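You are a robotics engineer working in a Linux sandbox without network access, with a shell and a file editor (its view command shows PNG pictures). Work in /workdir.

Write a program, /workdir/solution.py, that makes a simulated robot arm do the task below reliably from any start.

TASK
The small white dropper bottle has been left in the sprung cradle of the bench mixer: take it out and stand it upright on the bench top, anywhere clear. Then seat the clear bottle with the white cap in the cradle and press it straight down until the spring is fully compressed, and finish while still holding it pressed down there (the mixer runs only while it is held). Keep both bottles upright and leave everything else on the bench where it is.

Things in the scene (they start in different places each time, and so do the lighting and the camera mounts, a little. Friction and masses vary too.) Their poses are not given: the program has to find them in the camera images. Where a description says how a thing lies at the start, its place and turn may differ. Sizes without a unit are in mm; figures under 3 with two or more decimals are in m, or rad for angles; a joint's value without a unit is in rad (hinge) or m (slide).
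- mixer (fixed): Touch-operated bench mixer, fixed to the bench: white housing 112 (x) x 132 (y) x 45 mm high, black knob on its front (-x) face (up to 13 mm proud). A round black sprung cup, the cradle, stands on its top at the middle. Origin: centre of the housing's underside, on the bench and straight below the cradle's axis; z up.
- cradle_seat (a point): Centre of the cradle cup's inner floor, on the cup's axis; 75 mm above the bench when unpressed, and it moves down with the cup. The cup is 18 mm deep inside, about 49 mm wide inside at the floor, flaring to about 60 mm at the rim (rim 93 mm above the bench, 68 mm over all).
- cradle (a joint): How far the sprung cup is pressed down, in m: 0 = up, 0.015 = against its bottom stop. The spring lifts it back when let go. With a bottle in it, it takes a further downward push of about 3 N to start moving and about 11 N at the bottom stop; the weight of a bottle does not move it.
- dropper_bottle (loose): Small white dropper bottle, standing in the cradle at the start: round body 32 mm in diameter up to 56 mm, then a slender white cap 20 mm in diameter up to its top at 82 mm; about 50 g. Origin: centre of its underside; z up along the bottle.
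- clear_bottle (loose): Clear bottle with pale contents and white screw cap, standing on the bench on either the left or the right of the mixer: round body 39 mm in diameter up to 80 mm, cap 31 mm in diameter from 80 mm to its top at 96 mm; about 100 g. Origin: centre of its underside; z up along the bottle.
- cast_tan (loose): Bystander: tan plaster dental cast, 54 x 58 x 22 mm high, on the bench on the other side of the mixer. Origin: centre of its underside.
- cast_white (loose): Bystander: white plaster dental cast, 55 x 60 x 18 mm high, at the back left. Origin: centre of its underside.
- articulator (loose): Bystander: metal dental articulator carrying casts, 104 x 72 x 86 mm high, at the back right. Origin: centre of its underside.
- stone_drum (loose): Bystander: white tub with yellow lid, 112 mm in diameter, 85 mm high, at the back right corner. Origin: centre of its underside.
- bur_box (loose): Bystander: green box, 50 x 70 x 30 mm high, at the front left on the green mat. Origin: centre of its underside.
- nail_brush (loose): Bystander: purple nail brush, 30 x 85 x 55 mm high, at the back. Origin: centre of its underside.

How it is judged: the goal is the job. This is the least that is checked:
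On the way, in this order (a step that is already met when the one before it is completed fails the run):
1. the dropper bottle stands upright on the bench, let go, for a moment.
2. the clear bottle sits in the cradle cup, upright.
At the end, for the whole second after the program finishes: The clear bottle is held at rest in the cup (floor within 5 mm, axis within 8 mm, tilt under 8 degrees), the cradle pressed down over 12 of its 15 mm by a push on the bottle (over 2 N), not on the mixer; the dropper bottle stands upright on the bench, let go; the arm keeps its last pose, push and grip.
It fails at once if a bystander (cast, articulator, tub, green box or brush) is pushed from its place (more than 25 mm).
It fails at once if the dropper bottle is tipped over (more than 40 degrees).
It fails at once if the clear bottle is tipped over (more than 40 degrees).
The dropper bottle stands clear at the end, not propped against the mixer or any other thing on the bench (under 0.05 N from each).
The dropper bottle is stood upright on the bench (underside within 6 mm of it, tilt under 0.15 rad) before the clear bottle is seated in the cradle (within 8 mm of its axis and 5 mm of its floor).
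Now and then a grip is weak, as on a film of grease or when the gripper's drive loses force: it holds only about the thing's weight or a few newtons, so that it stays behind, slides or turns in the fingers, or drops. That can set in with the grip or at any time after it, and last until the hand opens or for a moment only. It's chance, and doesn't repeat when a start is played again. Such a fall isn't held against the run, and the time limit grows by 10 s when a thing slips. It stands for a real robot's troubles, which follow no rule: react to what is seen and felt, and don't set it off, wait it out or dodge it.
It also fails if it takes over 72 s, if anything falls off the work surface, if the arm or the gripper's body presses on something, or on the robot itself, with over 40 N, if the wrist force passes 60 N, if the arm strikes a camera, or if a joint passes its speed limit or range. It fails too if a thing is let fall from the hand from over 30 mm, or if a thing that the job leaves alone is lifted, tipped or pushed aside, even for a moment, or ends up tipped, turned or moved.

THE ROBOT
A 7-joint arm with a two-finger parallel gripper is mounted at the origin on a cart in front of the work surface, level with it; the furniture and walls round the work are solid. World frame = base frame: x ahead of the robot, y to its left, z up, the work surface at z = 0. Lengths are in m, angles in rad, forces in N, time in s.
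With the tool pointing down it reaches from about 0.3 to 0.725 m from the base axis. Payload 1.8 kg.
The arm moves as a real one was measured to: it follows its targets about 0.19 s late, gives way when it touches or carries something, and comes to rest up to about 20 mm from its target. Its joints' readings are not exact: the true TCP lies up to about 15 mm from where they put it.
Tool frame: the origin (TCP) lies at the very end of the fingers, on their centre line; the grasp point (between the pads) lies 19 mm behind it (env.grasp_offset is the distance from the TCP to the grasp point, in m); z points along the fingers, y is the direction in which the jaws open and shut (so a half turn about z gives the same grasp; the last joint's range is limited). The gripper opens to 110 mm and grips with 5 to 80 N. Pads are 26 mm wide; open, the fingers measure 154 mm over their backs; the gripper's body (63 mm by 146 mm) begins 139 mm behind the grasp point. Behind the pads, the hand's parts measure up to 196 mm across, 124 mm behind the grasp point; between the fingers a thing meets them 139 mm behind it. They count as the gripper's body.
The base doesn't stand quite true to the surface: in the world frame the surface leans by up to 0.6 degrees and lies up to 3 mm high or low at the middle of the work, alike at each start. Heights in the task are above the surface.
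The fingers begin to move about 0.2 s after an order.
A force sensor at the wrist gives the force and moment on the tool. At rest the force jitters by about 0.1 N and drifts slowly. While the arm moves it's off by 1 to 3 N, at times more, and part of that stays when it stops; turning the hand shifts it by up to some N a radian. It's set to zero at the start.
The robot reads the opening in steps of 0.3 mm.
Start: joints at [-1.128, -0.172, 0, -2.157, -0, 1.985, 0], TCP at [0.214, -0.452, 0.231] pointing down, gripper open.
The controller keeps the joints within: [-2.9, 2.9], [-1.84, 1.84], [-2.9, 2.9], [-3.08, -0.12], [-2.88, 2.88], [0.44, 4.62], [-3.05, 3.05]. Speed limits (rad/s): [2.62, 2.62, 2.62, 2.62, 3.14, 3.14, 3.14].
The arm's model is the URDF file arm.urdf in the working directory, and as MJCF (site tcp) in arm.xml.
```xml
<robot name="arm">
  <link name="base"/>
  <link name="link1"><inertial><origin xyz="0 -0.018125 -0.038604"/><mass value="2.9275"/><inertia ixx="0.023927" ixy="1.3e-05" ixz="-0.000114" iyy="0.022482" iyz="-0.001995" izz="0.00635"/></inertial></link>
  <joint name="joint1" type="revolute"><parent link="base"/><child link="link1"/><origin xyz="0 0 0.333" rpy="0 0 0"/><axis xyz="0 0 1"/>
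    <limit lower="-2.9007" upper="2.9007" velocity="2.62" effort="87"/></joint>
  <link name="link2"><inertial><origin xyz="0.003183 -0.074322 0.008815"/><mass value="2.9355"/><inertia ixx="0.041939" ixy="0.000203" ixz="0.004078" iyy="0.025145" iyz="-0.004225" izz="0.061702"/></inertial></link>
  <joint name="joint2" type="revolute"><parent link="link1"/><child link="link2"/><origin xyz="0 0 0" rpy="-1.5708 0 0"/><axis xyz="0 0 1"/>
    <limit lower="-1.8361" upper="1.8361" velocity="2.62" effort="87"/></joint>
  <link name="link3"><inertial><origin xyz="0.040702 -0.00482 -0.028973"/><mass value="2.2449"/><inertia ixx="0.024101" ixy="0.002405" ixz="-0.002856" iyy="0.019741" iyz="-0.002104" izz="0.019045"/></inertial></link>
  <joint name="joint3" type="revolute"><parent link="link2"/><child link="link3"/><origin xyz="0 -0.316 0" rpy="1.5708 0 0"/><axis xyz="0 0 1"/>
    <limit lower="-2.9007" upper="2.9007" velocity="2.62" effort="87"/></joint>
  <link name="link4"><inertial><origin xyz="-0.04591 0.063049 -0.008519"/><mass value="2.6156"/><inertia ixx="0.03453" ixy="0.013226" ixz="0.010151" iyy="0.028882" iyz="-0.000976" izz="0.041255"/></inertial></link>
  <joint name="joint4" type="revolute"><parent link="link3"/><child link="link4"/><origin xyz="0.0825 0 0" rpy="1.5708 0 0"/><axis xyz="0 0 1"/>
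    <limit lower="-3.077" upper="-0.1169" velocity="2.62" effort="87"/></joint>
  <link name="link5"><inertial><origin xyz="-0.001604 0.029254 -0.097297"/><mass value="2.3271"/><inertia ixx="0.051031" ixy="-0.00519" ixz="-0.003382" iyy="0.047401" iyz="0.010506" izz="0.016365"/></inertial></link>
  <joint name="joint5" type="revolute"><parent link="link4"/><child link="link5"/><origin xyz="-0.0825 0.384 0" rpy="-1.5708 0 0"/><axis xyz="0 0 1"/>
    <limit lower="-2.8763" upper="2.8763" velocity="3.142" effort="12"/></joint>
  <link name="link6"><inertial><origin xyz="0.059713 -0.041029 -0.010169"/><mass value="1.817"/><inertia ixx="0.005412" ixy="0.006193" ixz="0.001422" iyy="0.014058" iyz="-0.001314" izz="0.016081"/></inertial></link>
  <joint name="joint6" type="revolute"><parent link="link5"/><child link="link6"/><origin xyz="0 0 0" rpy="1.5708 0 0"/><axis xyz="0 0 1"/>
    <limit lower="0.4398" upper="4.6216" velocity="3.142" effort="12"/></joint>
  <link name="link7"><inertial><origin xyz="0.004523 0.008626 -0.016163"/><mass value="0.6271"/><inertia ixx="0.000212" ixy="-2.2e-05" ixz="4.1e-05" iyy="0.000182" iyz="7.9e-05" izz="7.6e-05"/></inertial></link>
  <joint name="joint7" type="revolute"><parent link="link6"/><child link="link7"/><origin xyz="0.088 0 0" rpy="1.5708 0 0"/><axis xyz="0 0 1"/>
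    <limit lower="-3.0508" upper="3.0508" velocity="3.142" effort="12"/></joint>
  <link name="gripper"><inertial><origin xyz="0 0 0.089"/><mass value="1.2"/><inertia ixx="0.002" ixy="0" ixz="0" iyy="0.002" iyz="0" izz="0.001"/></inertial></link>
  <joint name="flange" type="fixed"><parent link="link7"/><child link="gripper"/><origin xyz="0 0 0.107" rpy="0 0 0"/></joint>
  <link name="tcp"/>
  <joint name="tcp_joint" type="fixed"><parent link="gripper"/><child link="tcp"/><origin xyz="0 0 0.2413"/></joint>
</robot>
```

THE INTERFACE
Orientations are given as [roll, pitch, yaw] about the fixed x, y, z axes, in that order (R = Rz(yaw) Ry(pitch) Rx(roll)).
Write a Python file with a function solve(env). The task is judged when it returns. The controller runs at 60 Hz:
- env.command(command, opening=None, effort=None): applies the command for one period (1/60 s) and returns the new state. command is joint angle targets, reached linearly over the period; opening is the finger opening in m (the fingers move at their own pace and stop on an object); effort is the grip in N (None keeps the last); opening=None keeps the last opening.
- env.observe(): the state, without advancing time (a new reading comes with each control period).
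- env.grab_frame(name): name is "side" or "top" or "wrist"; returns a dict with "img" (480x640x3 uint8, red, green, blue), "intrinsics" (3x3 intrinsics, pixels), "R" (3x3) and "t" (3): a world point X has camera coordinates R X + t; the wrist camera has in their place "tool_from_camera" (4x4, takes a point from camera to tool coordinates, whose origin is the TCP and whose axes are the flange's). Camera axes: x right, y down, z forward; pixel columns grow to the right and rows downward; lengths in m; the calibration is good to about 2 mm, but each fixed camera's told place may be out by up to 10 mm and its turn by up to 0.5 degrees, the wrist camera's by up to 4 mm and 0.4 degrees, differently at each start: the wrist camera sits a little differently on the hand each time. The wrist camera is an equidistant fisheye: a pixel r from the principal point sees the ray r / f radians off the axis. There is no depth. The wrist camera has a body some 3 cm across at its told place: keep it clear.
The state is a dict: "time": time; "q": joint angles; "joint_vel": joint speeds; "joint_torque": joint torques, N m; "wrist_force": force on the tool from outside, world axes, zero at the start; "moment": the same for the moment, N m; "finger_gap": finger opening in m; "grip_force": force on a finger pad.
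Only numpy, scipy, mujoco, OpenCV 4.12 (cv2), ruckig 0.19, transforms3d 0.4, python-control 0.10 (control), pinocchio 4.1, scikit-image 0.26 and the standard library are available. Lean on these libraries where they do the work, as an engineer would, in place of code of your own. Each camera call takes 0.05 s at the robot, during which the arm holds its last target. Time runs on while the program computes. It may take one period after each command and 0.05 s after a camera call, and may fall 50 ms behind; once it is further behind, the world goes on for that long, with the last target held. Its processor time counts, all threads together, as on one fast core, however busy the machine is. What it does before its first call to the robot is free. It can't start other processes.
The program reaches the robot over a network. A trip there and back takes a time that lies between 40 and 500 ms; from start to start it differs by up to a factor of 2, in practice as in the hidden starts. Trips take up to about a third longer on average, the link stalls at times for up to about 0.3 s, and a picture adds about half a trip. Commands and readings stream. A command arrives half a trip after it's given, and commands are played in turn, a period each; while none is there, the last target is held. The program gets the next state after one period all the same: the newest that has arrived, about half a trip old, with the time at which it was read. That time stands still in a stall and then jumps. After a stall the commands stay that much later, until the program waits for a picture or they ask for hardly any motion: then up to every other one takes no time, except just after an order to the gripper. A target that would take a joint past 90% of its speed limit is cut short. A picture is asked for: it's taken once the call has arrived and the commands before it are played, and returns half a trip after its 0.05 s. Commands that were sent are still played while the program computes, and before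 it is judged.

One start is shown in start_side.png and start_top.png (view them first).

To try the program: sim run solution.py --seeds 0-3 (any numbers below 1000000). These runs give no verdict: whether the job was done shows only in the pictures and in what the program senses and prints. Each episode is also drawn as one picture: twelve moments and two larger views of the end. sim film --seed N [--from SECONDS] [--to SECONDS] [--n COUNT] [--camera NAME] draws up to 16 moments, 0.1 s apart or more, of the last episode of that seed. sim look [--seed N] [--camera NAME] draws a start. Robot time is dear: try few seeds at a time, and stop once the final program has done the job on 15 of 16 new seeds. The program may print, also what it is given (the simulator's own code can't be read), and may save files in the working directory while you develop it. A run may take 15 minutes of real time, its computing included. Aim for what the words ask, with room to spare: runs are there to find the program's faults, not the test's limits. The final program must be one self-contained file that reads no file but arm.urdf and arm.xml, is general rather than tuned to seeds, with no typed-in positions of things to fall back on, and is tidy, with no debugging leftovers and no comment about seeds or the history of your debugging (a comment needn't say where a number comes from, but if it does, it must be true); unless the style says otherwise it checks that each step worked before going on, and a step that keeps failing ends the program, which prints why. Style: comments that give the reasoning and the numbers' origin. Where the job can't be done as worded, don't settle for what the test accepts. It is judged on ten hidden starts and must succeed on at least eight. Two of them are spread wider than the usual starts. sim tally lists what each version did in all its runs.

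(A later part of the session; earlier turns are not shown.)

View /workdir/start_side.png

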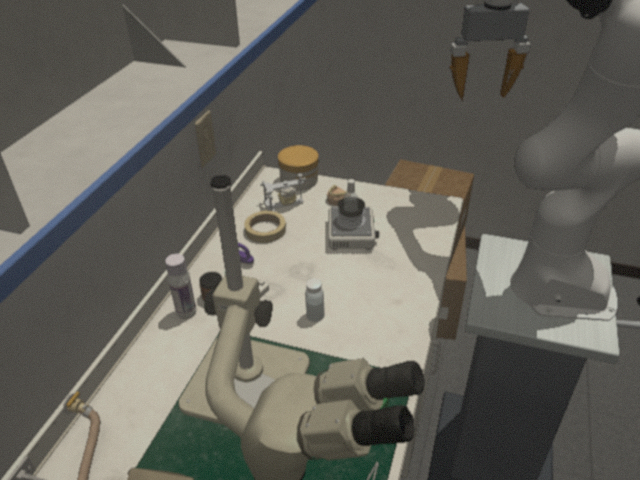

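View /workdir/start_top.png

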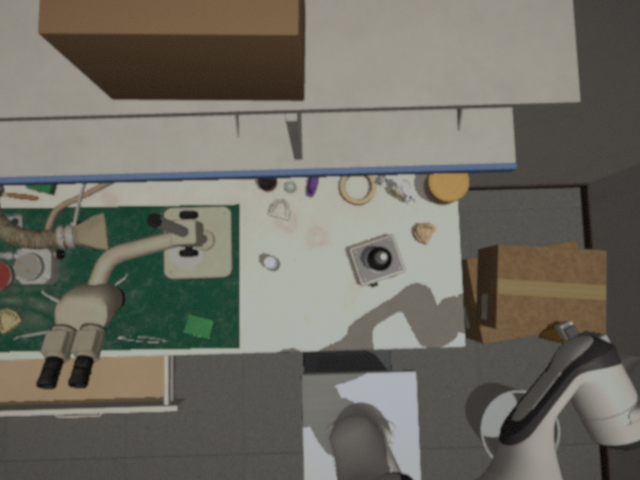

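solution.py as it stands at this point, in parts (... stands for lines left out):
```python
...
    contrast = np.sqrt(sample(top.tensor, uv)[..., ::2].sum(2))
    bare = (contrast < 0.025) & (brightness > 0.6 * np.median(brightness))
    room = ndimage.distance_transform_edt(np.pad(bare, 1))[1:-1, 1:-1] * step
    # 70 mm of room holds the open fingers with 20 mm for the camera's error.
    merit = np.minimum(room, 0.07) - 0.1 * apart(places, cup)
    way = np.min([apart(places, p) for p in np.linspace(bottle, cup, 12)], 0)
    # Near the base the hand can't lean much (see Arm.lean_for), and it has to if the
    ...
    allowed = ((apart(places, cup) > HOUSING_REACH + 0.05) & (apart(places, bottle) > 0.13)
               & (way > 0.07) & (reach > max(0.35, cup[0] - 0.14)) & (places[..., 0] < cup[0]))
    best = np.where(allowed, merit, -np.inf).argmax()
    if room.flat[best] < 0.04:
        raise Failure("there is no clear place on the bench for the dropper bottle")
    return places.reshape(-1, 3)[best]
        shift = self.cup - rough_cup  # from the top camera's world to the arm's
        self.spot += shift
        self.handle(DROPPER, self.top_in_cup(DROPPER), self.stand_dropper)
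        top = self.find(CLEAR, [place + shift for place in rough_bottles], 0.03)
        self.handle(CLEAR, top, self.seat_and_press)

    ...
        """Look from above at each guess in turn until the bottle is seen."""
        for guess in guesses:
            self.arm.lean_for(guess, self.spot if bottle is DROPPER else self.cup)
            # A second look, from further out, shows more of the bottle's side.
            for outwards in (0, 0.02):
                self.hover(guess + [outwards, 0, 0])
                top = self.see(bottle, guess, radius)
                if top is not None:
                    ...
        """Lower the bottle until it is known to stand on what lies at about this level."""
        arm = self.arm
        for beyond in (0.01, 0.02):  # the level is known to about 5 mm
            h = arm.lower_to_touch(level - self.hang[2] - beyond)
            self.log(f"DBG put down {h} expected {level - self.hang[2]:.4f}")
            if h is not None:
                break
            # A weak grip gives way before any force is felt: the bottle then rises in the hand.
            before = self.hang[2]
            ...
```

```bash
cd /workdir; python - <<'E'
import re
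s=open('solution.py').read()
def rep(a,b):
    global s
    assert s.count(a)==1,a
    s=s.replace(a,b)
rep('''    # 70 mm of room holds the open fingers with 20 mm for the camera's error.
    merit = np.minimum(room, 0.07)''','''    # 55 mm of room holds the open fingers. The edges of shadows count as things too.
    merit = np.minimum(room, 0.055)''')
rep("room.flat[best] < 0.04","room.flat[best] < 0.03")
rep('''        top = self.find(CLEAR, [place + shift for place in rough_bottles], 0.03)''','''        # The fixed cameras may take the bottle's shadow for it, hence the wide search.
        top = self.find(CLEAR, [place + shift for place in rough_bottles], 0.05)''')
rep('''            # A second look, from further out, shows more of the bottle's side.
            for outwards in (0, 0.02):
                self.hover(guess + [outwards, 0, 0])''','''            for higher in (0, 0.06):  # from higher up the fingers hide less
                self.hover(guess + UP * higher)''')
rep('''            h = arm.lower_to_touch(level - self.hang[2] - beyond)
            self.log(f"DBG put down {h} expected {level - self.hang[2]:.4f}")
            if h is not None:
''','''            if arm.lower_to_touch(level - self.hang[2] - beyond) is not None:
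''')
open('solution_dbg.py','w').write(s)
s=''.join(l for l in s.splitlines(True) if 'DBG' not in l)
open('solution.py','w').write(s)
E
cat -n solution.py | sed -n 1,330p
```

```bash
cd /workdir; cat -n solution.py | sed -n '330,$p'
```

```text
     1	"""Swap the bottle in a bench mixer's sprung cradle and hold the new one pressed down.
     2	
     3	The fixed cameras give rough places (they and the joint readings may disagree by 20 mm).
     4	Everything that has to be exact is then measured with the wrist camera from just above,
     5	so that the error of the joint readings cancels. Contact is found by force.
     6	Units are m, rad, N and s. The hand's position always means its grasp point.
     7	"""
     8	from collections import deque, namedtuple
     9	
    10	import cv2
    11	import mujoco
    12	import numpy as np
    13	from ruckig import InputParameter, Ruckig, Synchronization, Trajectory
    14	from scipy import ndimage
    15	from scipy.optimize import least_squares
    16	from scipy.spatial.transform import Rotation
    17	
    18	DT = 1 / 60
    19	UP = np.array([0.0, 0.0, 1.0])
    20	
    21	# ---------------------------------------------------------------- the things
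    22	
    23	# A piece of the outline of an upright round thing: a whole "ring", the "near" part of
    24	# one, or the two "sides" of a cylinder, from `upper` to `lower` below the thing's top.
    25	# `bright` is +1 if it should be brighter inside than outside, -1 if darker, 0 if unknown.
    26	Contour = namedtuple("Contour", "kind radius upper lower bright")
    27	
    28	# Sizes are from the task. `hold` is the grasp point's height above the underside: on the
    29	# body, above the centre of mass, with the fingertips 12 mm or more over the cup's rim.
    30	# The outlines (cap's top, cap's lower edge, foot) are as fitted to wrist pictures. In
    31	# shadow or glare a white cap all but vanishes, so no one contour can be trusted alone.
    32	Bottle = namedtuple("Bottle", "name width height hold weight grip outline")
    33	DROPPER = Bottle("dropper bottle", 0.032, 0.082, 0.052, 0.5, 30.0,
    34	                 (Contour("ring", 0.0081, 0, 0, 1), Contour("near", 0.010, 0.026, 0.026, -1),
    35	                  Contour("near", 0.0168, 0.080, 0.080, 0)))
    36	CLEAR = Bottle("clear bottle", 0.039, 0.096, 0.062, 1.0, 50.0,
    37	               (Contour("ring", 0.0152, 0, 0, 1), Contour("near", 0.0155, 0.014, 0.014, -1),
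    38	                Contour("near", 0.0195, 0.094, 0.094, 0)))
    39	RIM = (Contour("ring", 0.034, 0, 0, -1),)
    40	
    41	SEAT_HEIGHT, RIM_HEIGHT, RIM_RADIUS = 0.075, 0.093, 0.034
    42	HOUSING_HEIGHT = 0.045
    43	HOUSING_REACH = 0.087  # half the diagonal of 112 x 132 mm
    44	STROKE, SPRING_START, SPRING_END = 0.015, 3.0, 11.0
    45	PRESS_FORCE = 17.0  # 6 N more than the spring needs, so that the cup rests on its stop
    46	
    47	# The part of the bench that the hand can get over (x and y ranges): the shelf, the
    48	# microscope and the bench's edges bound it. Things are looked for only in here.
    49	WORK_AREA = (0.28, 0.59), (-0.30, 0.32)
    50	
    51	OPENING = 0.066  # 13 mm to spare on each side of the wider bottle
    52	FINGERTIP = 0.022  # the tilted fingers' lowest corner below the grasp point
    53	PAD_GIVE = 0.09e-3  # the opening reads 0.07 to 0.13 mm less for each newton of grip (measured)
    54	HOVER = 0.055  # grasp point above a thing's top: 33 mm under the tips, for 15 mm of arm error
    55	TOUCH_FORCE = 2.0  # the reading wanders by under 1 N at creeping speed
    56	BUMP_FORCE = 7.0  # well over the 3 N by which it is off in faster moves
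    57	SEEN = 0.45  # fit quality: bottles in view gave 0.5 to 1, clutter and bare bench up to 0.4
    58	HALF_SEEN = 0.35  # for an outline of which the fingers and the bottle may hide half
    59	ATTEMPTS = 5
    60	
    61	
    62	class Failure(Exception):
    63	    """The job can't go on."""
    64	
    65	
    66	class Retry(Exception):
    67	    """A step went wrong in a way that a fresh look and a fresh grip can mend."""
    68	
    69	
    70	# ---------------------------------------------------------------- seeing
    71	
    72	class View:
    73	    """One picture, with its camera's geometry and its gradients."""
    74	
    75	    def __init__(self, frame, world_from_camera=None):
    76	        self.K = np.asarray(frame["intrinsics"], float)
    77	        self.fisheye = world_from_camera is not None
    78	        if self.fisheye:
    79	            self.R, self.eye = world_from_camera[:3, :3].T, world_from_camera[:3, 3]
    80	        else:
    81	            self.R = np.asarray(frame["R"], float)
    82	            self.eye = -self.R.T @ np.asarray(frame["t"], float)
    83	        self.img = cv2.GaussianBlur(np.asarray(frame["img"], np.float32), (0, 0), 0.7)
    84	        # Most of a picture is flat, so the median step between neighbours is its noise.
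    85	        self.noise = np.median(np.linalg.norm(self.img[::8, 1::8] - self.img[::8, ::8], axis=2))
    86	        # The logarithm makes contrast independent of the lighting; the offset keeps the
    87	        # noise in black areas down. Colour counts too: a white cap may differ from an
    88	        # overexposed bench in nothing else.
    89	        log = cv2.log(self.img + 20)
    90	        gx, gy = (cv2.Sobel(log, -1, *d, scale=1 / 8) for d in ((1, 0), (0, 1)))
    91	        mean = np.full((1, 3), 1 / 3)
    92	        self.tensor = cv2.merge([cv2.transform(g, mean) for g in (gx * gx, gx * gy, gy * gy)])
    93	        self.slope = cv2.merge([cv2.transform(g, mean) for g in (gx, gy)])
    94	
    95	    def project(self, points):
    96	        c = (points - self.eye) @ self.R.T
    97	        if self.fisheye:
    98	            r = np.hypot(c[..., 0], c[..., 1]) + 1e-9
    99	            scale = np.arctan2(r, c[..., 2]) / r
   100	        else:
   101	            scale = 1 / c[..., 2]
   102	        return c[..., :2] * scale[..., None] * np.diag(self.K)[:2] + self.K[:2, 2]
   103	
   104	    def curve(self, points, tangents):
   105	        """Pixels and unit normals of a curve in space."""
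   106	        uv = self.project(points)
   107	        t = self.project(points + 1e-4 * tangents) - uv
   108	        t /= np.linalg.norm(t, axis=-1, keepdims=True) + 1e-12
   109	        return uv, np.stack([-t[..., 1], t[..., 0]], -1)
   110	
   111	
   112	def sample(image, uv):
   113	    return cv2.remap(image, uv.astype(np.float32), None, cv2.INTER_LINEAR,
   114	                     borderMode=cv2.BORDER_REPLICATE)
   115	
   116	
   117	def grid(xs, ys, z, step):
   118	    x, y = np.meshgrid(np.arange(*xs, step), np.arange(*ys, step), indexing="ij")
   119	    return np.dstack([x, y, np.full_like(x, z)])
   120	
   121	
   122	def around(point, radius):
   123	    """A level grid with 1 mm steps about a point."""
   124	    return point + grid((-radius, radius), (-radius, radius), 0, 0.001)
   125	
   126	
   127	def apart(a, b):
   128	    """Horizontal distance."""
   129	    return np.linalg.norm((a - b)[..., :2], axis=-1)
   130	
   131	
   132	def trace(view, tops, contour, n, lean=(0, 0)):
   133	    """Pixels and outward normals of n points of a contour, for each place of the top."""
   134	    d = view.eye[:2] - tops[:, :2]
   135	    u = (np.arange(n) + 0.5) / n * 2 - 1
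   136	    turn = {"ring": np.pi * u, "near": 1.2 * u, "sides": np.pi / 2 * np.sign(u)}[contour.kind]
   137	    angle = np.arctan2(d[:, 1], d[:, 0])[:, None] + turn
   138	    cos, sin, zero = np.cos(angle), np.sin(angle), np.zeros_like(angle)
   139	    z = zero - contour.upper - (contour.lower - contour.upper) * abs(u)
   140	    points = np.stack([contour.radius * cos + lean[0] * z, contour.radius * sin + lean[1] * z, z], -1)
   141	    tangents = [zero, zero, zero + np.sign(u)] if contour.kind == "sides" else [-sin, cos, zero]
   142	    return view.curve(tops[:, None] + points, np.stack(tangents, -1))
   143	
   144	
   145	def contour_score(view, tops, contour, n):
   146	    """For each place in a grid, the share (up to 1) of the contour that lies on edges."""
   147	    uv, normal = trace(view, tops.reshape(-1, 3), contour, n)
   148	    xx, xy, yy = np.moveaxis(sample(view.tensor, uv), -1, 0)
   149	    nx, ny = normal[..., 0], normal[..., 1]
   150	    along = xx * ny * ny - 2 * xy * nx * ny + yy * nx * nx
   151	    # An edge counts if within 30 degrees of the contour, and half at 1 % contrast a pixel.
   152	    score = ((xx + yy - 4 * along) / (xx + yy + 0.01**2)).clip(-0.3, 1)
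   153	    wrong_way = (sample(view.slope, uv) * normal).sum(-1) * contour.bright > 0
   154	    score[wrong_way & (score > 0)] *= 0.3
   155	    return score.mean(1).reshape(tops.shape[:-1])
   156	
   157	
   158	def find_edges(view, uv, normal, bright, reach):
   159	    """The likeliest edge within `reach` pixels along each normal, and whether there is one."""
   160	    step = 0.25
   161	    s = np.arange(-reach - 1, reach + 1 + step, step)
   162	    line = uv[:, None] + s[:, None] * normal[:, None]
   163	    side = normal[:, None, ::-1] * [1, -1]
   164	    profile = sum(sample(view.img, line + k * side) for k in (-1, 0, 1)) / 3
   165	    change, s = profile[:, 4:] - profile[:, :-4], s[2:-2]
   166	    strength = np.linalg.norm(change, axis=2)
   167	    peak = (strength == ndimage.maximum_filter1d(strength, 3, axis=1)) & (strength > 2 * view.noise)
   168	    peak[:, [0, -1]] = False
   169	    merit = peak * np.sqrt(strength) * np.exp(-((s / reach) ** 2))
   170	    merit[change.sum(2) * np.reshape(bright, (-1, 1)) > 0] *= 0.25
   171	    i, k = np.arange(len(uv)), merit.argmax(1).clip(1, len(s) - 2)
   172	    a, b, c = (strength[i, k + j] for j in (-1, 0, 1))
   173	    vertex = (0.5 * (a - c) / np.minimum(a - 2 * b + c, -1e-6)).clip(-1, 1)
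   174	    return uv + (s[k] + step * vertex)[:, None] * normal, merit.max(1) > 0
   175	
   176	
   177	def fit_edges(view, model, bright, start, sigma, reaches):
   178	    """Fit model(x) -> (pixels, normals) to the picture; x is expected within sigma of start.
   179	
   180	    Returns x and the share of the model's points that have an edge within a pixel.
   181	    """
   182	    x = start
   183	    for reach in reaches:
   184	        uv, normal = model(x)
   185	        edge, found = find_edges(view, uv, normal, bright, reach)
   186	
   187	        def miss(x):
   188	            return ((model(x)[0] - edge) * normal).sum(1)[found]
   189	
   190	        def residuals(x):
   191	            # Stray edges are discounted (Cauchy loss), but the expectation never is.
   192	            m = miss(x)
   193	            return np.r_[np.sign(m) * np.sqrt(np.log1p((m / 0.7) ** 2)), (x - start) / sigma]
   194	
   195	        x = least_squares(residuals, x, x_scale=sigma, max_nfev=5).x
   196	    return x, (abs(miss(x)) < 1).sum() / len(found)
   197	
   198	
   199	def fit_outline(view, outline, tops, height_sigma=0.0003):
   200	    """Find an upright round thing whose top is in a 1 mm grid; returns it and a quality.
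   201	
   202	    The apparent size may change the height by about height_sigma. Only the rim is large
   203	    and sharp enough for that: the bottles' heights follow from the rim's.
   204	    """
   205	    scores = [contour_score(view, tops, c, 24 if c.kind == "ring" else 12) for c in outline]
   206	    # A thing may seem to lean by 0.03, which shifts each contour in step with its depth.
   207	    slack = [2 * int(30 * c.lower + 0.25) + 1 for c in outline]
   208	    total = sum(ndimage.maximum_filter(s, k) for s, k in zip(scores, slack))
   209	    best = tops.reshape(-1, 3)[total.argmax()]
   210	    counts = [48 if c.kind == "ring" else 20 for c in outline]
   211	
   212	    def model(x):
   213	        parts = [trace(view, x[None, :3], c, n, x[3:]) for c, n in zip(outline, counts)]
   214	        return [np.concatenate([p[i][0] for p in parts]) for i in (0, 1)]
   215	
   216	    x, on_edges = fit_edges(view, model, np.repeat([c.bright for c in outline], counts),
   217	                            np.r_[best, 0, 0], np.array([0.01, 0.01, height_sigma, 0.02, 0.02]),
   218	                            (3.5, 2.5, 2))
   219	    top, lean = x[:3], np.r_[x[3:], 0]
   220	    # Clutter has an edge near every point, but seldom one that runs the right way.
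   221	    aligned = np.mean([contour_score(view, top - lean * c.lower, c, 32) for c in outline])
   222	    return top, (on_edges + aligned) / 2
   223	
   224	
   225	def mount_from_fingers(frame, gap):
   226	    """The wrist camera's pose in the TCP frame, shifted so that it sees the fingers right.
   227	
   228	    Each finger is a wedge 26 mm wide; wrist pictures show it 1 mm thick at the tip and
   229	    0.52 mm thicker for each mm behind. Three edges of each stand out from the background.
   230	    """
   231	    mount = np.array(frame["tool_from_camera"], float)
   232	    view, w, y = View(frame, mount), 0.013, gap / 2
   233	    ends = np.array([[(-0.8 * w, y, 0), (0.8 * w, y, 0)],
   234	                     [(-w, y, -0.004), (-w, y, -0.06)],
   235	                     [(w, y + 0.0031, -0.004), (w, y + 0.0166, -0.03)]])
   236	    ends = np.concatenate([ends, ends * [1, -1, 1]])
   237	    points = np.linspace(ends[:, 0], ends[:, 1], 10, axis=1).reshape(-1, 3)
   238	    tangents = np.repeat(ends[:, 1] - ends[:, 0], 10, axis=0)
   239	    shift, quality = fit_edges(view, lambda x: view.curve(points - x, tangents), 0,
   240	                               np.zeros(3), np.full(3, 0.004), (9, 6, 4, 2.5, 2))
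   241	    if quality < 0.75:
   242	        return None
   243	    mount[:3, 3] += shift
   244	    return mount
   245	
   246	
   247	def find_cup(top):
   248	    """The rim's centre: a dark ring between the white dropper and the housing's lid."""
   249	    step = 0.002
   250	    places = grid(*WORK_AREA, RIM_HEIGHT, step)
   251	    image = np.log(sample(top.img, top.project(places)).max(2) + 10)
   252	    r = np.hypot(*np.mgrid[-25:26, -25:26]) * step
   253	    core, ring, lid = (cv2.filter2D(image, -1, mask / mask.sum()) for mask in
   254	                       (r < 0.012, (r > 0.022) & (r < 0.032), (r > 0.037) & (r < 0.048)))
   255	    contrast = np.minimum(core, lid) - ring
   256	    return places.reshape(-1, 3)[contrast.argmax()]
   257	
   258	
   259	def find_clear_bottle(top, side, cup):
   260	    """The three likeliest places of the clear bottle's top, best first."""
   261	    tops = grid(*WORK_AREA, CLEAR.height, 0.003)
   262	    cap = CLEAR.outline[0]
   263	    foot = Contour("near", CLEAR.width / 2, 0.094, 0.094, -1)
   264	    sides = Contour("sides", CLEAR.width / 2, 0.03, 0.09, -1)
   265	    above = np.mean([contour_score(top, tops, c, 12) for c in (cap, foot)], 0)
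   266	    aside = np.average([contour_score(side, tops, c, 8) for c in (cap, foot, sides)], 0, (1, 1, 2))
   267	    # The two cameras may disagree by 20 mm, and by 30 mm along the side camera's slant.
   268	    score = above + ndimage.maximum_filter(aside, (13, 21))
   269	    # The tan cast is as large and nearly as round, but is much redder than the bench.
   270	    colour = np.log(sample(top.img, top.project(tops)) + 20)
   271	    redness = colour[..., 0] - colour[..., 2]
   272	    score -= 3 * (redness - np.median(redness) - 0.05).clip(0)
   273	    score[apart(tops, cup) < HOUSING_REACH] = -np.inf
   274	    places = []
   275	    for _ in range(3):
   276	        places.append(tops.reshape(-1, 3)[score.argmax()])
   277	        score[apart(tops, places[-1]) < 0.05] = -np.inf
   278	    return places
   279	
   280	
   281	def find_free_spot(top, cup, bottle):
   282	    """Bare bench for the dropper: near the mixer, but out of the hand's way later on."""
   283	    step = 0.004
   284	    places = grid((0.2, 0.65), WORK_AREA[1], 0, step)
   285	    uv = top.project(places)
   286	    brightness = sample(top.img, uv).mean(2)
   287	    contrast = np.sqrt(sample(top.tensor, uv)[..., ::2].sum(2))
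   288	    bare = (contrast < 0.025) & (brightness > 0.6 * np.median(brightness))
   289	    room = ndimage.distance_transform_edt(np.pad(bare, 1))[1:-1, 1:-1] * step
   290	    # 55 mm of room holds the open fingers. The edges of shadows count as things too.
   291	    merit = np.minimum(room, 0.055) - 0.1 * apart(places, cup)
   292	    way = np.min([apart(places, p) for p in np.linspace(bottle, cup, 12)], 0)
   293	    # Near the base the hand can't lean much (see Arm.lean_for), and it has to if the
   294	    # mixer is far back, by the shelf; so the further back that is, the further out this.
   295	    reach = np.linalg.norm(places, axis=2)
   296	    allowed = ((apart(places, cup) > HOUSING_REACH + 0.05) & (apart(places, bottle) > 0.13)
   297	               & (way > 0.07) & (reach > max(0.35, cup[0] - 0.14)) & (places[..., 0] < cup[0]))
   298	    best = np.where(allowed, merit, -np.inf).argmax()
   299	    if room.flat[best] < 0.03:
   300	        raise Failure("there is no clear place on the bench for the dropper bottle")
   301	    return places.reshape(-1, 3)[best]
   302	
   303	
   304	# ---------------------------------------------------------------- moving
   305	
   306	class Arm:
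   307	    """Straight moves of the grasp point, with the hand facing away from the base.
   308	
   309	    The arm is a soft impedance servo with much friction. Each target is therefore moved
   310	    off the wanted pose by just enough for the servo to supply friction, damping, inertia
   311	    and the wanted push; what error is left is trimmed away at rest.
   312	    """
   313	
   314	    # Round figures that agree with a fit of the torque readings in free moves: the gains
   315	    # in the joints and at the flange, and the torque at which each joint begins to slide.
   316	    JOINT_STIFFNESS = np.diag([40.0, 30, 50, 25, 35, 25, 10])
   317	    JOINT_DAMPING = np.diag([4.0, 6, 5, 5, 3, 2, 1])
   318	    FLANGE_STIFFNESS = np.diag([400.0, 400, 400, 15, 15, 15])
   319	    FLANGE_DAMPING = np.diag([37.0, 37, 37, 2, 2, 2])
   320	    FRICTION = np.array([0.8, 0.85, 0.4, 0.78, 0.4, 0.77, 0.3])
   321	    FRICTION_CENTRE = np.array([0, -0.6, 0, -0.62, 0, -0.3, 0])
   322	    MOVING = [0, 1, 3, 4, 5, 6]  # joint 3 stays at zero, which keeps the arm in one plane
   323	
   324	    def __init__(self, env):
   325	        self.env = env
   326	        self.model = mujoco.MjModel.from_xml_path("arm.xml")
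   327	        self.model.site("tcp").pos[2] -= env.grasp_offset
   328	        self.data = mujoco.MjData(self.model)
   329	        self.state = env.observe()
   330	        self.q, self.dq = np.array(self.state["q"], float), np.zeros(7)
```

```text
   330	        self.q, self.dq = np.array(self.state["q"], float), np.zeros(7)
   331	        self.goal = self.pose()[:3, 3]
   332	        self.tilt = self.wanted_tilt = 0.0
   333	        self.sliding, self.trim = np.zeros(7), np.zeros(7)
   334	        self.push = 0.0  # upward force that the hand is to exert
   335	        self.opening = self.effort = None
   336	        self.forces = deque([0.0], maxlen=12)
   337	
   338	    def lean_for(self, *places):
   339	        """Choose a tilt of the hand that will do at all these places.
   340	
   341	        Fingers that point 0.21 rad outwards draw the wrist 70 mm back from the shelf over
   342	        the bench, and the pads still lie flat on an upright bottle. But the elbow folds
   343	        further for it: by the arm's model it stays 0.1 rad from its limit at bench level
   344	        only beyond a reach of 0.32 m plus 0.33 m for each radian of tilt.
   345	        """
   346	        reach = min(np.hypot(x, y) for x, y, _ in places)
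   347	        self.wanted_tilt = np.clip((reach - 0.32) / 0.33, 0, 0.21)
   348	
   349	    def pose(self, q=None):
   350	        self.data.qpos[:] = self.state["q"] if q is None else q
   351	        mujoco.mj_kinematics(self.model, self.data)
   352	        pose = np.eye(4)
   353	        pose[:3, :3], pose[:3, 3] = self.data.site_xmat[0].reshape(3, 3), self.data.site_xpos[0]
   354	        return pose
   355	
   356	    @property
   357	    def position(self):
   358	        return self.pose()[:3, 3]
   359	
   360	    @property
   361	    def force(self):
   362	        """Upward force on the hand, over the last 4 periods."""
   363	        return np.mean(list(self.forces)[-4:])
   364	
   365	    @property
   366	    def steady_force(self):
   367	        return np.mean(self.forces)
   368	
   369	    @property
   370	    def gap(self):
   371	        return self.state["finger_gap"]
   372	
   373	    @property
   374	    def held_width(self):
   375	        return self.gap + PAD_GIVE * self.state["grip_force"]
   376	
   377	    @property
   378	    def grips_fully(self):
   379	        """A sound grip reads within 1 N of the effort ordered."""
   380	        return self.state["grip_force"] > 0.8 * self.effort
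   381	
   382	    def jacobian(self, point):
   383	        """At the joint angles last given to pose()."""
   384	        jac = np.zeros((6, 7))
   385	        mujoco.mj_comPos(self.model, self.data)
   386	        mujoco.mj_jac(self.model, self.data, jac[:3], jac[3:], point, self.model.body("gripper").id)
   387	        return jac
   388	
   389	    def inverse_kinematics(self):
   390	        yaw = np.arctan2(self.goal[1], self.goal[0])
   391	        wanted = Rotation.from_euler("xyz", [np.pi, -self.tilt, yaw]).as_matrix()
   392	        q = self.q.copy()
   393	        for _ in range(2):
   394	            pose = self.pose(q)
   395	            turn = Rotation.from_matrix(wanted @ pose[:3, :3].T).as_rotvec()
   396	            jac = self.jacobian(pose[:3, 3])[:, self.MOVING]
   397	            q[self.MOVING] += np.linalg.solve(jac, np.r_[self.goal - pose[:3, 3], turn])
   398	        low, high = self.model.jnt_range.T
   399	        if np.any((q < low + 0.03) | (q > high - 0.03)):
   400	            raise Failure(f"the hand can't reach {self.goal.round(3)}")
   401	        return q
   402	
   403	    def step(self, trim=False, jump=False):
   404	        """One period towards self.goal. A `jump` of the goal isn't taken for a motion."""
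   405	        q = self.inverse_kinematics()
   406	        dq = np.zeros(7) if jump else (q - self.q) / DT
   407	        ddq = ((dq - self.dq) / DT).clip(-5, 5)
   408	        self.q, self.dq = q, dq
   409	        error = q - self.state["q"]
   410	
   411	        at_hand = self.jacobian(self.pose(q)[:3, 3])
   412	        at_flange = self.jacobian(self.data.body("gripper").xpos)
   413	        stiffness = self.JOINT_STIFFNESS + at_flange.T @ self.FLANGE_STIFFNESS @ at_flange
   414	        damping = self.JOINT_DAMPING + at_flange.T @ self.FLANGE_DAMPING @ at_flange
   415	        inertial = np.zeros(7)
   416	        mujoco.mj_crb(self.model, self.data)
   417	        mujoco.mj_mulM(self.model, self.data, inertial, ddq)
   418	
   419	        # Friction changes sides within 2 mrad of travel, but over no less than 8 periods.
   420	        self.sliding += (dq * DT / 0.001).clip(-0.25, 0.25)
   421	        if trim:
   422	            self.sliding += 0.12 * np.sign(error) * (abs(error) > 0.001)
   423	            self.trim += 1.5 * DT * stiffness @ error
   424	        self.sliding = self.sliding.clip(-1, 1)
   425	        # A trim is good for one place and direction only, so it fades as the joint travels.
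   426	        self.trim = self.trim.clip(-self.FRICTION, self.FRICTION) * np.exp(-abs(dq) * DT / 0.03)
   427	
   428	        torque = (self.FRICTION_CENTRE + self.FRICTION * self.sliding + self.trim
   429	                  + damping @ dq + inertial + at_hand[2] * self.push)
   430	        self.state = self.env.command(q + np.linalg.solve(stiffness, torque), self.opening, self.effort)
   431	        self.forces.append(self.state["wrist_force"][2])
   432	
   433	    def wait(self, seconds, until=None):
   434	        for _ in range(round(seconds / DT)):
   435	            self.step()
   436	            if until and until():
   437	                return True
   438	        return False
   439	
   440	    def move(self, goal, speed=0.25, acceleration=0.7, until=None):
   441	        """Go straight to the goal. Returns True if `until` ended the move on the way."""
   442	        plan, path = InputParameter(4), Trajectory(4)
   443	        plan.current_position, plan.target_position = [*self.goal, self.tilt], [*goal, self.wanted_tilt]
   444	        plan.max_velocity = [speed] * 3 + [0.5]
   445	        plan.max_acceleration = [acceleration] * 3 + [2.0]
   446	        plan.max_jerk = [5 * acceleration] * 3 + [10.0]
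   447	        plan.synchronization = Synchronization.Phase
   448	        Ruckig(4).calculate(plan, path)
   449	        for t in np.arange(DT, path.duration + DT, DT):
   450	            *position, self.tilt = path.at_time(min(t, path.duration))[0]
   451	            self.goal = np.array(position)
   452	            self.step()
   453	            if until and until():
   454	                return True
   455	        return False
   456	
   457	    def at_rest(self):
   458	        return np.abs(self.state["joint_vel"]).max() < 0.012
   459	
   460	    def settle(self, tolerance):
   461	        """Come to rest at the goal."""
   462	        self.wait(0.2)  # the readings are about this much behind the targets
   463	        for _ in range(round(2 / DT)):
   464	            distance, time = np.linalg.norm(self.position - self.goal), self.state["time"]
   465	            if distance < tolerance and self.at_rest():
   466	                return
   467	            self.step()
   468	            # Trim only on fresh readings of an arm that has all but stopped.
   469	            if self.state["time"] > time and np.abs(self.state["joint_vel"]).max() < 0.05:
   470	                self.step(trim=True)
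   471	        if distance > tolerance + 0.005:
   472	            raise Failure(f"the hand stays {distance * 1e3:.0f} mm from where it is sent")
   473	
   474	    def come_to_rest(self):
   475	        self.wait(0.2)
   476	        self.wait(0.6, self.at_rest)
   477	
   478	    def stay(self):
   479	        """Stop pushing and keep the height that the hand has reached."""
   480	        self.goal, self.push = np.r_[self.goal[:2], self.position[2]], 0.0
   481	        self.step(jump=True)
   482	
   483	    def move_to_height(self, z, **limits):
   484	        return self.move(np.r_[self.goal[:2], z], **limits)
   485	
   486	    def lower_to_touch(self, z):
   487	        """Creep down, to z at the lowest. Returns the height of first contact, or None."""
   488	        def touching():
   489	            return self.force - free > TOUCH_FORCE
   490	
   491	        for _ in range(ATTEMPTS):
   492	            free, lag = self.steady_force, self.position[2] - self.goal[2]
   493	            if not (self.move_to_height(z, speed=0.025, acceleration=0.3, until=touching)
   494	                    or self.wait(0.4, touching)):
   495	                break
   496	            height = self.position[2]
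   497	            self.come_to_rest()
   498	            # Unlike a swing of the sensor, a contact lasts, and holds the hand back by
   499	            # the 4 mm or so that the goal ran on before the news came.
   500	            if self.force - free > TOUCH_FORCE / 2 and self.position[2] - self.goal[2] > lag + 0.0015:
   501	                return height
   502	        return None
   503	
   504	    def open(self):
   505	        self.push, self.opening = 0.0, OPENING
   506	        if not self.wait(2.5, lambda: abs(self.gap - OPENING) < 0.004):
   507	            raise Failure("the gripper doesn't open")
   508	
   509	    def close(self, effort):
   510	        self.opening, self.effort = 0.0, effort
   511	        self.wait(0.4)  # the fingers start 0.2 s after the order has arrived
   512	        gaps = deque(maxlen=12)
   513	
   514	        def stopped():
   515	            gaps.append(self.gap)
   516	            return len(gaps) == gaps.maxlen and np.ptp(gaps) < 0.0005 and self.gap < OPENING - 0.01
   517	
   518	        self.wait(2.5, stopped)
   519	
   520	
   521	# ---------------------------------------------------------------- the job
   522	
   523	class Job:
   524	    def __init__(self, env):
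   525	        self.env, self.arm = env, Arm(env)
   526	        self.mount = None  # the wrist camera's pose on the hand
   527	        self.twist = np.eye(4)  # how the hand is turned from where the joint readings put it
   528	        self.cup = None  # centre of the unpressed rim
   529	        self.spot = None  # where the dropper bottle is to stand
   530	        # The held bottle, in the hand's frame: its cap when gripped, and its underside now.
   531	        self.cap = self.foot = None
   532	
   533	    def run(self):
   534	        rough_cup, rough_bottles = self.survey()
   535	        self.calibrate()
   536	        self.arm.lean_for(rough_cup, self.spot)
   537	        self.measure_cup(rough_cup)
   538	        shift = self.cup - rough_cup  # from the top camera's world to the arm's
   539	        self.spot += shift
   540	        self.handle(DROPPER, self.top_in_cup(DROPPER), self.stand_dropper)
   541	        # The fixed cameras may take the bottle's shadow for it, hence the wide search.
   542	        top = self.find(CLEAR, [place + shift for place in rough_bottles], 0.05)
   543	        self.handle(CLEAR, top, self.seat_and_press)
   544	
   545	    def handle(self, bottle, top, work):
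   546	        """Take a bottle and do the work with it, with a fresh grip whenever that goes wrong."""
   547	        for attempt in range(1, ATTEMPTS + 1):
   548	            try:
   549	                self.take(bottle, top)
   550	                return work()
   551	            except Retry as trouble:
   552	                if attempt == ATTEMPTS:
   553	                    raise Failure(f"after {ATTEMPTS} tries, {trouble}")
   554	                self.log(f"{trouble}; trying again")
   555	                top = self.find_again(bottle)
   556	
   557	    def log(self, text):
   558	        print(f"[{self.arm.state['time']:4.1f} s] {text}")
   559	
   560	    # ---- where things are, in the world as the joint readings have it
   561	
   562	    @property
   563	    def bench(self):
   564	        return self.cup[2] - RIM_HEIGHT
   565	
   566	    @property
   567	    def hand(self):
   568	        return self.arm.pose() @ self.twist
   569	
   570	    @property
   571	    def hang(self):
   572	        """From the grasp point to the held bottle's underside."""
   573	        return self.hand[:3, :3] @ self.foot
   574	
   575	    def top_in_cup(self, bottle):
   576	        return self.cup + UP * (SEAT_HEIGHT - RIM_HEIGHT + bottle.height)
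   577	
   578	    def support_under(self, point):
   579	        return self.bench + SEAT_HEIGHT * (apart(point, self.cup) < RIM_RADIUS)
   580	
   581	    # ---- looking
   582	
   583	    def look(self):
   584	        """A wrist picture. It has no time stamp, so its pose is good only if the hand was still."""
   585	        arm = self.arm
   586	        for _ in range(ATTEMPTS):
   587	            before = arm.position
   588	            frame = self.env.grab_frame("wrist")
   589	            arm.state = self.env.observe()
   590	            if np.linalg.norm(arm.position - before) < 0.0008:
   591	                break
   592	        return View(frame, self.hand @ self.mount)
   593	
   594	    def hover(self, top):
   595	        arm, z = self.arm, top[2] + HOVER
   596	        if arm.goal[2] < z - 0.02:
   597	            arm.move_to_height(z)
   598	        arm.move(np.r_[top[:2], z], speed=0.35, acceleration=0.8)
   599	        arm.settle(0.005)
   600	
   601	    def survey(self):
   602	        top, side = (View(self.env.grab_frame(name)) for name in ("top", "side"))
   603	        cup = find_cup(top)
   604	        bottles = find_clear_bottle(top, side, cup)
   605	        self.spot = find_free_spot(top, cup, bottles[0])
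   606	        return cup, bottles
   607	
   608	    def calibrate(self):
   609	        for _ in range(ATTEMPTS):
   610	            self.mount = mount_from_fingers(self.env.grab_frame("wrist"), self.arm.gap)
   611	            if self.mount is not None:
   612	                self.mount[2, 3] += self.env.grasp_offset
   613	                return
   614	        raise Failure("the wrist camera doesn't show the fingers")
   615	
   616	    def see_rim(self, guess, radius, height_sigma):
   617	        for _ in range(ATTEMPTS):
   618	            centre, quality = fit_outline(self.look(), RIM, around(guess, radius), height_sigma)
   619	            if quality > SEEN:
   620	                return centre
   621	        raise Failure("the wrist camera doesn't show the cup")
   622	
   623	    def measure_cup(self, rough):
   624	        """Fit the rim from two heights, which also shows how the hand is really turned.
   625	
   626	        The joint readings leave the hand's tilt wrong by a degree or two. That makes the
   627	        cup seem to wander sideways as the hand comes down, by the tilt times the descent.
   628	        """
   629	        arm = self.arm
   630	        arm.opening = OPENING + 0.014  # wide enough to leave the whole rim in view
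   631	        self.cup = rough
   632	        self.hover(self.top_in_cup(DROPPER))
   633	        self.cup = far = self.see_rim(rough, 0.035, 0.02)
   634	        start = arm.position[2]
   635	        self.descend(self.top_in_cup(DROPPER), far[2] + 0.045, 0.003)
   636	        near = self.see_rim(far, 0.008, 0.005)
   637	        wander = (near - far) / (start - arm.position[2])
   638	        turn = Rotation.from_rotvec(np.cross(wander, UP).clip(-0.06, 0.06)).as_matrix()
   639	        axes, origin = arm.pose()[:3, :3], arm.position
   640	        self.twist[:3, :3] = axes.T @ turn @ axes
   641	        self.cup = origin + turn @ (near - origin)
   642	        arm.opening = OPENING
   643	
   644	    def rim_past_bottle(self, view, expected):
   645	        """The rim's centre from the part that a held bottle leaves in view, if that will do."""
   646	        centre, quality = fit_outline(view, RIM, around(expected, 0.005))
   647	        return centre if quality > HALF_SEEN else expected
   648	
   649	    def see(self, bottle, guess, radius, least=SEEN):
   650	        """The top of an upright bottle near the guess, from where the hand is; or None."""
   651	        top, quality = fit_outline(self.look(), bottle.outline, around(guess, radius))
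   652	        return top if quality > least else None
   653	
   654	    def find(self, bottle, guesses, radius):
   655	        """Look from above at each guess in turn until the bottle is seen."""
   656	        for guess in guesses:
   657	            self.arm.lean_for(guess, self.spot if bottle is DROPPER else self.cup)
   658	            for higher in (0, 0.06):  # from higher up the fingers hide less
   659	                self.hover(guess + UP * higher)
   660	                top = self.see(bottle, guess, radius)
   661	                if top is not None:
   662	                    return top
   663	        raise Failure(f"the {bottle.name} isn't to be seen standing upright")
   664	
   665	    def top_below_hand(self, bottle):
   666	        return np.r_[self.arm.goal[:2], self.support_under(self.arm.goal) + bottle.height]
   667	
   668	    def find_again(self, bottle):
   669	        """Let go of a bottle that is supported or already lost, and find where it stands."""
   670	        self.let_go(bottle)
   671	        top = self.see(bottle, self.top_below_hand(bottle), 0.015)
   672	        if top is not None:
   673	            return top
   674	        # From higher up and 50 mm further in, the fingers hide nothing of where it fell.
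   675	        arm, in_cup = self.arm, self.top_in_cup(bottle)
   676	        bench = around(np.r_[arm.goal[:2], self.bench + bottle.height], 0.08)
   677	        arm.move_to_height(in_cup[2] + HOVER)
   678	        arm.move(arm.goal - [0.05, 0, 0])
   679	        arm.settle(0.005)
   680	        view = self.look()
   681	        fits = [fit_outline(view, bottle.outline, tops) for tops in (around(in_cup, 0.012), bench)]
   682	        if apart(fits[1][0], self.cup) < 0.07:  # that would be inside the housing
   683	            del fits[1]
   684	        top, quality = max(fits, key=lambda fit: fit[1])
   685	        if quality < SEEN:
   686	            raise Failure(f"the {bottle.name} has fallen over or out of sight")
   687	        return self.find(bottle, [top], 0.012)
   688	
   689	    # ---- holding
   690	
   691	    def descend(self, top, z, tolerance):
   692	        """Lower the open fingers round a bottle."""
   693	        arm = self.arm
   694	        if arm.goal[2] > top[2] + FINGERTIP + 0.015:
   695	            arm.move(top + UP * (FINGERTIP + 0.008))
   696	        free = arm.steady_force
   697	        if arm.move(np.r_[top[:2], z], speed=0.12, acceleration=0.5,
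   698	                    until=lambda: arm.force - free > BUMP_FORCE):
   699	            arm.stay()
   700	            raise Retry("the fingers met something on their way down")
   701	        arm.settle(tolerance)
   702	
   703	    def take(self, bottle, top):
   704	        """Grip a standing bottle, and lift it just enough to see that it comes along."""
   705	        arm = self.arm
   706	        z = top[2] - bottle.height + bottle.hold
   707	        if apart(top, self.cup) < HOUSING_REACH + OPENING / 2 + 0.02:
   708	            z = max(z, self.bench + HOUSING_HEIGHT + FINGERTIP + 0.007)
   709	        self.descend(top, z, 0.002)
   710	        seen = self.see(bottle, top, 0.012)
   711	        if seen is None:
   712	            raise Retry(f"the {bottle.name} isn't between the fingers")
   713	        if apart(seen, arm.position) > 0.0025:
   714	            arm.move(np.r_[seen[:2], z], speed=0.05, acceleration=0.3)
   715	            arm.settle(0.0015)
   716	
   717	        arm.close(bottle.grip)
   718	        cap = self.see(bottle, seen, 0.008, HALF_SEEN)
   719	        if cap is None or abs(arm.held_width - bottle.width) > 0.0055:
   720	            raise Retry(f"the fingers didn't close on the {bottle.name}'s body")
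   721	        if not arm.grips_fully:
   722	            raise Retry(f"the grip on the {bottle.name} is weak")
   723	        self.cap = self.hand[:3, :3].T @ (cap - arm.position)
   724	        self.foot = self.foot_under(self.cap, bottle)
   725	
   726	        arm.push = bottle.weight
   727	        arm.move_to_height(z + 0.012, speed=0.06, acceleration=0.3)
   728	        arm.come_to_rest()
   729	        if not self.still_firm(bottle, self.look()):
   730	            self.put_down(bottle, self.support_under(top))
   731	            raise Retry(f"the {bottle.name} slipped as it was lifted")
   732	
   733	    def let_go(self, bottle):
   734	        arm, over_rim = self.arm, self.cup[2] + FINGERTIP + 0.008
   735	        arm.come_to_rest()
   736	        if apart(arm.goal, self.cup) < RIM_RADIUS and arm.position[2] < over_rim:
   737	            # Fingers that have slid down into the cup have room only to loosen.
   738	            arm.opening = bottle.width + 0.006
   739	            arm.wait(0.6)
   740	            arm.move_to_height(over_rim + 0.005, speed=0.05, acceleration=0.3)
   741	        arm.open()
   742	
   743	    def foot_under(self, cap, bottle):
   744	        """The underside of a plumb bottle; the flat pads keep it in their middle plane."""
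   745	        return (cap - self.hand[:3, :3].T @ UP * bottle.height) * [1, 0, 1]
   746	
   747	    def still_firm(self, bottle, view):
   748	        """Whether the bottle sits in the hand as it was gripped. If not, updates self.foot."""
   749	        arm, axes = self.arm, self.hand[:3, :3]
   750	        if arm.gap < 0.008:
   751	            raise Retry(f"the {bottle.name} dropped out of the fingers")
   752	        expected = arm.position + axes @ self.cap
   753	        cap, quality = fit_outline(view, bottle.outline, around(expected, 0.004))
   754	        # Two pixels are 1 mm sideways, or 5 mm of sliding along the slanting line of sight.
   755	        pixels = np.linalg.norm(view.project(cap) - view.project(expected))
   756	        if quality > HALF_SEEN and pixels < 2:
   757	            return arm.grips_fully
   758	
   759	        # The cap can only have moved in the pads' middle plane. The camera is well off
   760	        # that plane, so one picture tells sliding (up) from turning (outwards).
   761	        outwards = np.cross(UP, axes[:, 1])
   762	        moves = grid((-0.02, 0.02), (-0.055, 0.03), 0, 0.001) @ np.array([outwards, UP, UP])
   763	        cap, quality = fit_outline(view, bottle.outline[:2], expected + moves)
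   764	        if quality > HALF_SEEN:
   765	            # Turning about the pads, some 35 mm under the cap, swings the foot the other way.
   766	            swing = outwards * ((cap - expected) @ outwards) * bottle.height / 0.035
   767	            self.foot = self.foot_under(axes.T @ (cap - swing - arm.position), bottle)
   768	        return False
   769	
   770	    def move_held(self, goal, speed):
   771	        """Move with the bottle. Stops, and returns False, if it leaves the pads or bumps.
   772	
   773	        The acceleration is 5 % of gravity, so that a grip that holds little more than the
   774	        bottle's weight will do.
   775	        """
   776	        arm = self.arm
   777	        width, free = arm.held_width, arm.steady_force
   778	
   779	        def trouble():  # both caps are 8 mm or more narrower than their bottles
   780	            return arm.held_width < width - 0.004 or arm.force - free > BUMP_FORCE
   781	
   782	        if not arm.move(goal, speed, 0.5, trouble):
   783	            return True
   784	        arm.come_to_rest()
   785	        arm.stay()
   786	        return False
   787	
   788	    def carry(self, bottle, place):
   789	        """Bring the underside over a place, 18 mm higher than the cup's rim."""
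   790	        for _ in range(ATTEMPTS):
   791	            goal = np.r_[place[:2], self.cup[2] + 0.018] - self.hang
   792	            if self.move_held(np.r_[self.arm.goal[:2], goal[2]], 0.2) and self.move_held(goal, 0.2):
   793	                return
   794	            self.log(f"the {bottle.name} is sliding in the fingers")
   795	            self.still_firm(bottle, self.look())
   796	        raise Failure(f"the {bottle.name} keeps sliding in the fingers")
   797	
   798	    def put_down(self, bottle, level):
   799	        """Lower the bottle until it is known to stand on what lies at about this level."""
   800	        arm = self.arm
   801	        for beyond in (0.01, 0.02):  # the level is known to about 5 mm
   802	            if arm.lower_to_touch(level - self.hang[2] - beyond) is not None:
   803	                break
   804	            # A weak grip gives way before any force is felt: the bottle then rises in the hand.
   805	            before = self.hang[2]
   806	            self.still_firm(bottle, self.look())
   807	            if self.hang[2] > before + 0.004:
   808	                break
   809	        else:
   810	            raise Failure(f"nothing is felt under the {bottle.name}")
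   811	        arm.stay()
   812	
   813	    # ---- the two parts of the job
   814	
   815	    def stand_dropper(self):
   816	        arm = self.arm
   817	        self.carry(DROPPER, self.spot)
   818	        # Stop high enough for a bottle that has slid down unfelt, and look before going on.
   819	        self.move_held(np.r_[arm.goal[:2], self.bench - self.hang[2] + 0.025], 0.12)
   820	        arm.come_to_rest()
   821	        self.still_firm(DROPPER, self.look())
   822	        self.put_down(DROPPER, self.bench)
   823	        self.let_go(DROPPER)
   824	        top = self.top_below_hand(DROPPER)
   825	        arm.move(top + UP * HOVER)
   826	        arm.settle(0.005)
   827	        if self.see(DROPPER, top, 0.018) is None:
   828	            raise Retry("the dropper bottle isn't to be seen standing where it was put")
   829	        self.log("the dropper bottle stands on the bench")
   830	
   831	    def seat_and_press(self):
   832	        arm, floor = self.arm, self.bench + SEAT_HEIGHT
   833	        if apart(arm.goal, self.cup) > RIM_RADIUS:
   834	            self.carry(CLEAR, self.cup)
   835	        for _ in range(ATTEMPTS):
   836	            arm.settle(0.002)
   837	            view = self.look()
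   838	            firm = self.still_firm(CLEAR, view)
   839	            goal = np.r_[(self.rim_past_bottle(view, self.cup) - self.hang)[:2], arm.goal[2]]
   840	            if apart(goal, arm.position) > 0.002:
   841	                arm.move(goal, speed=0.05, acceleration=0.3)
   842	                arm.settle(0.0015)
   843	            if not firm:
   844	                self.put_down(CLEAR, floor)
   845	                raise Retry("the clear bottle slipped on its way to the cup")
   846	
   847	            free, seated = arm.steady_force, floor - self.hang[2]
   848	            contact = arm.lower_to_touch(seated - 0.008)
   849	            if contact is None:
   850	                self.put_down(CLEAR, floor)
   851	                raise Retry("the cup's floor wasn't felt through the grip")
   852	            if contact < seated + 0.007:  # the rim would have been met 18 mm early
   853	                return self.press(contact, free)
   854	            self.log("the clear bottle touched too early; lifting it to aim again")
   855	            arm.move_to_height(contact + 0.012, speed=0.06, acceleration=0.3)
   856	        raise Failure("the clear bottle doesn't go into the cup")
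   857	
   858	    def press(self, contact, free):
   859	        """Push the cup down onto its stop, and check by force, travel and sight that it is there."""
   860	        arm = self.arm
   861	
   862	        def giving_way():
   863	            wanted = CLEAR.weight - arm.push
   864	            return (arm.position[2] < contact - STROKE - 0.005
   865	                    or arm.force - free < wanted - 4.5)
   866	
   867	        def follow_spring():
   868	            share = np.clip((contact - arm.goal[2]) / STROKE, 0, 1)
   869	            arm.push = CLEAR.weight - SPRING_START - share * (SPRING_END - SPRING_START)
   870	            return giving_way()
   871	
   872	        def build_up():
   873	            lack = PRESS_FORCE - (arm.force - free)
   874	            arm.push = max(arm.push - np.clip(2 * lack, -6, 6) * DT, -PRESS_FORCE - 6)
   875	            return giving_way()
   876	
   877	        arm.stay()
   878	        slipped = (arm.move_to_height(contact - STROKE, speed=0.013, acceleration=0.1, until=follow_spring)
   879	                   or arm.wait(1.4, build_up) or arm.wait(0.3, giving_way))
   880	        if slipped:
   881	            trouble = "the grip gave way under the push"
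   882	        else:
   883	            view = self.look()
   884	            rim = self.rim_past_bottle(view, self.cup - UP * STROKE)
   885	            load, travel = arm.steady_force - free, contact - arm.position[2]
   886	            off_axis = apart(arm.position + self.hang, rim)
   887	            report = (f"{load:.1f} N, {travel * 1e3:.1f} mm of travel, "
   888	                      f"{off_axis * 1e3:.1f} mm off the cup's axis")
   889	            if not self.still_firm(CLEAR, view) or arm.wait(0.2, giving_way):
   890	                trouble = "the clear bottle slipped under the push"
   891	            elif load < SPRING_END + 3 or travel < STROKE - 0.003 or off_axis > 0.007:
   892	                trouble = f"the cup isn't pressed home ({report})"
   893	            else:
   894	                return self.log(f"holding the clear bottle pressed down: {report}")
   895	        # Let the spring rise before letting go, or it would toss the bottle.
   896	        arm.stay()
   897	        arm.move_to_height(contact, speed=0.02, acceleration=0.2,
   898	                           until=lambda: arm.force - free < TOUCH_FORCE)
   899	        raise Retry(trouble)
   900	
   901	
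   902	def solve(env):
   903	    try:
   904	        Job(env).run()
   905	    except (Failure, Retry) as reason:
   906	        print(f"Stopped: {reason}.")
```

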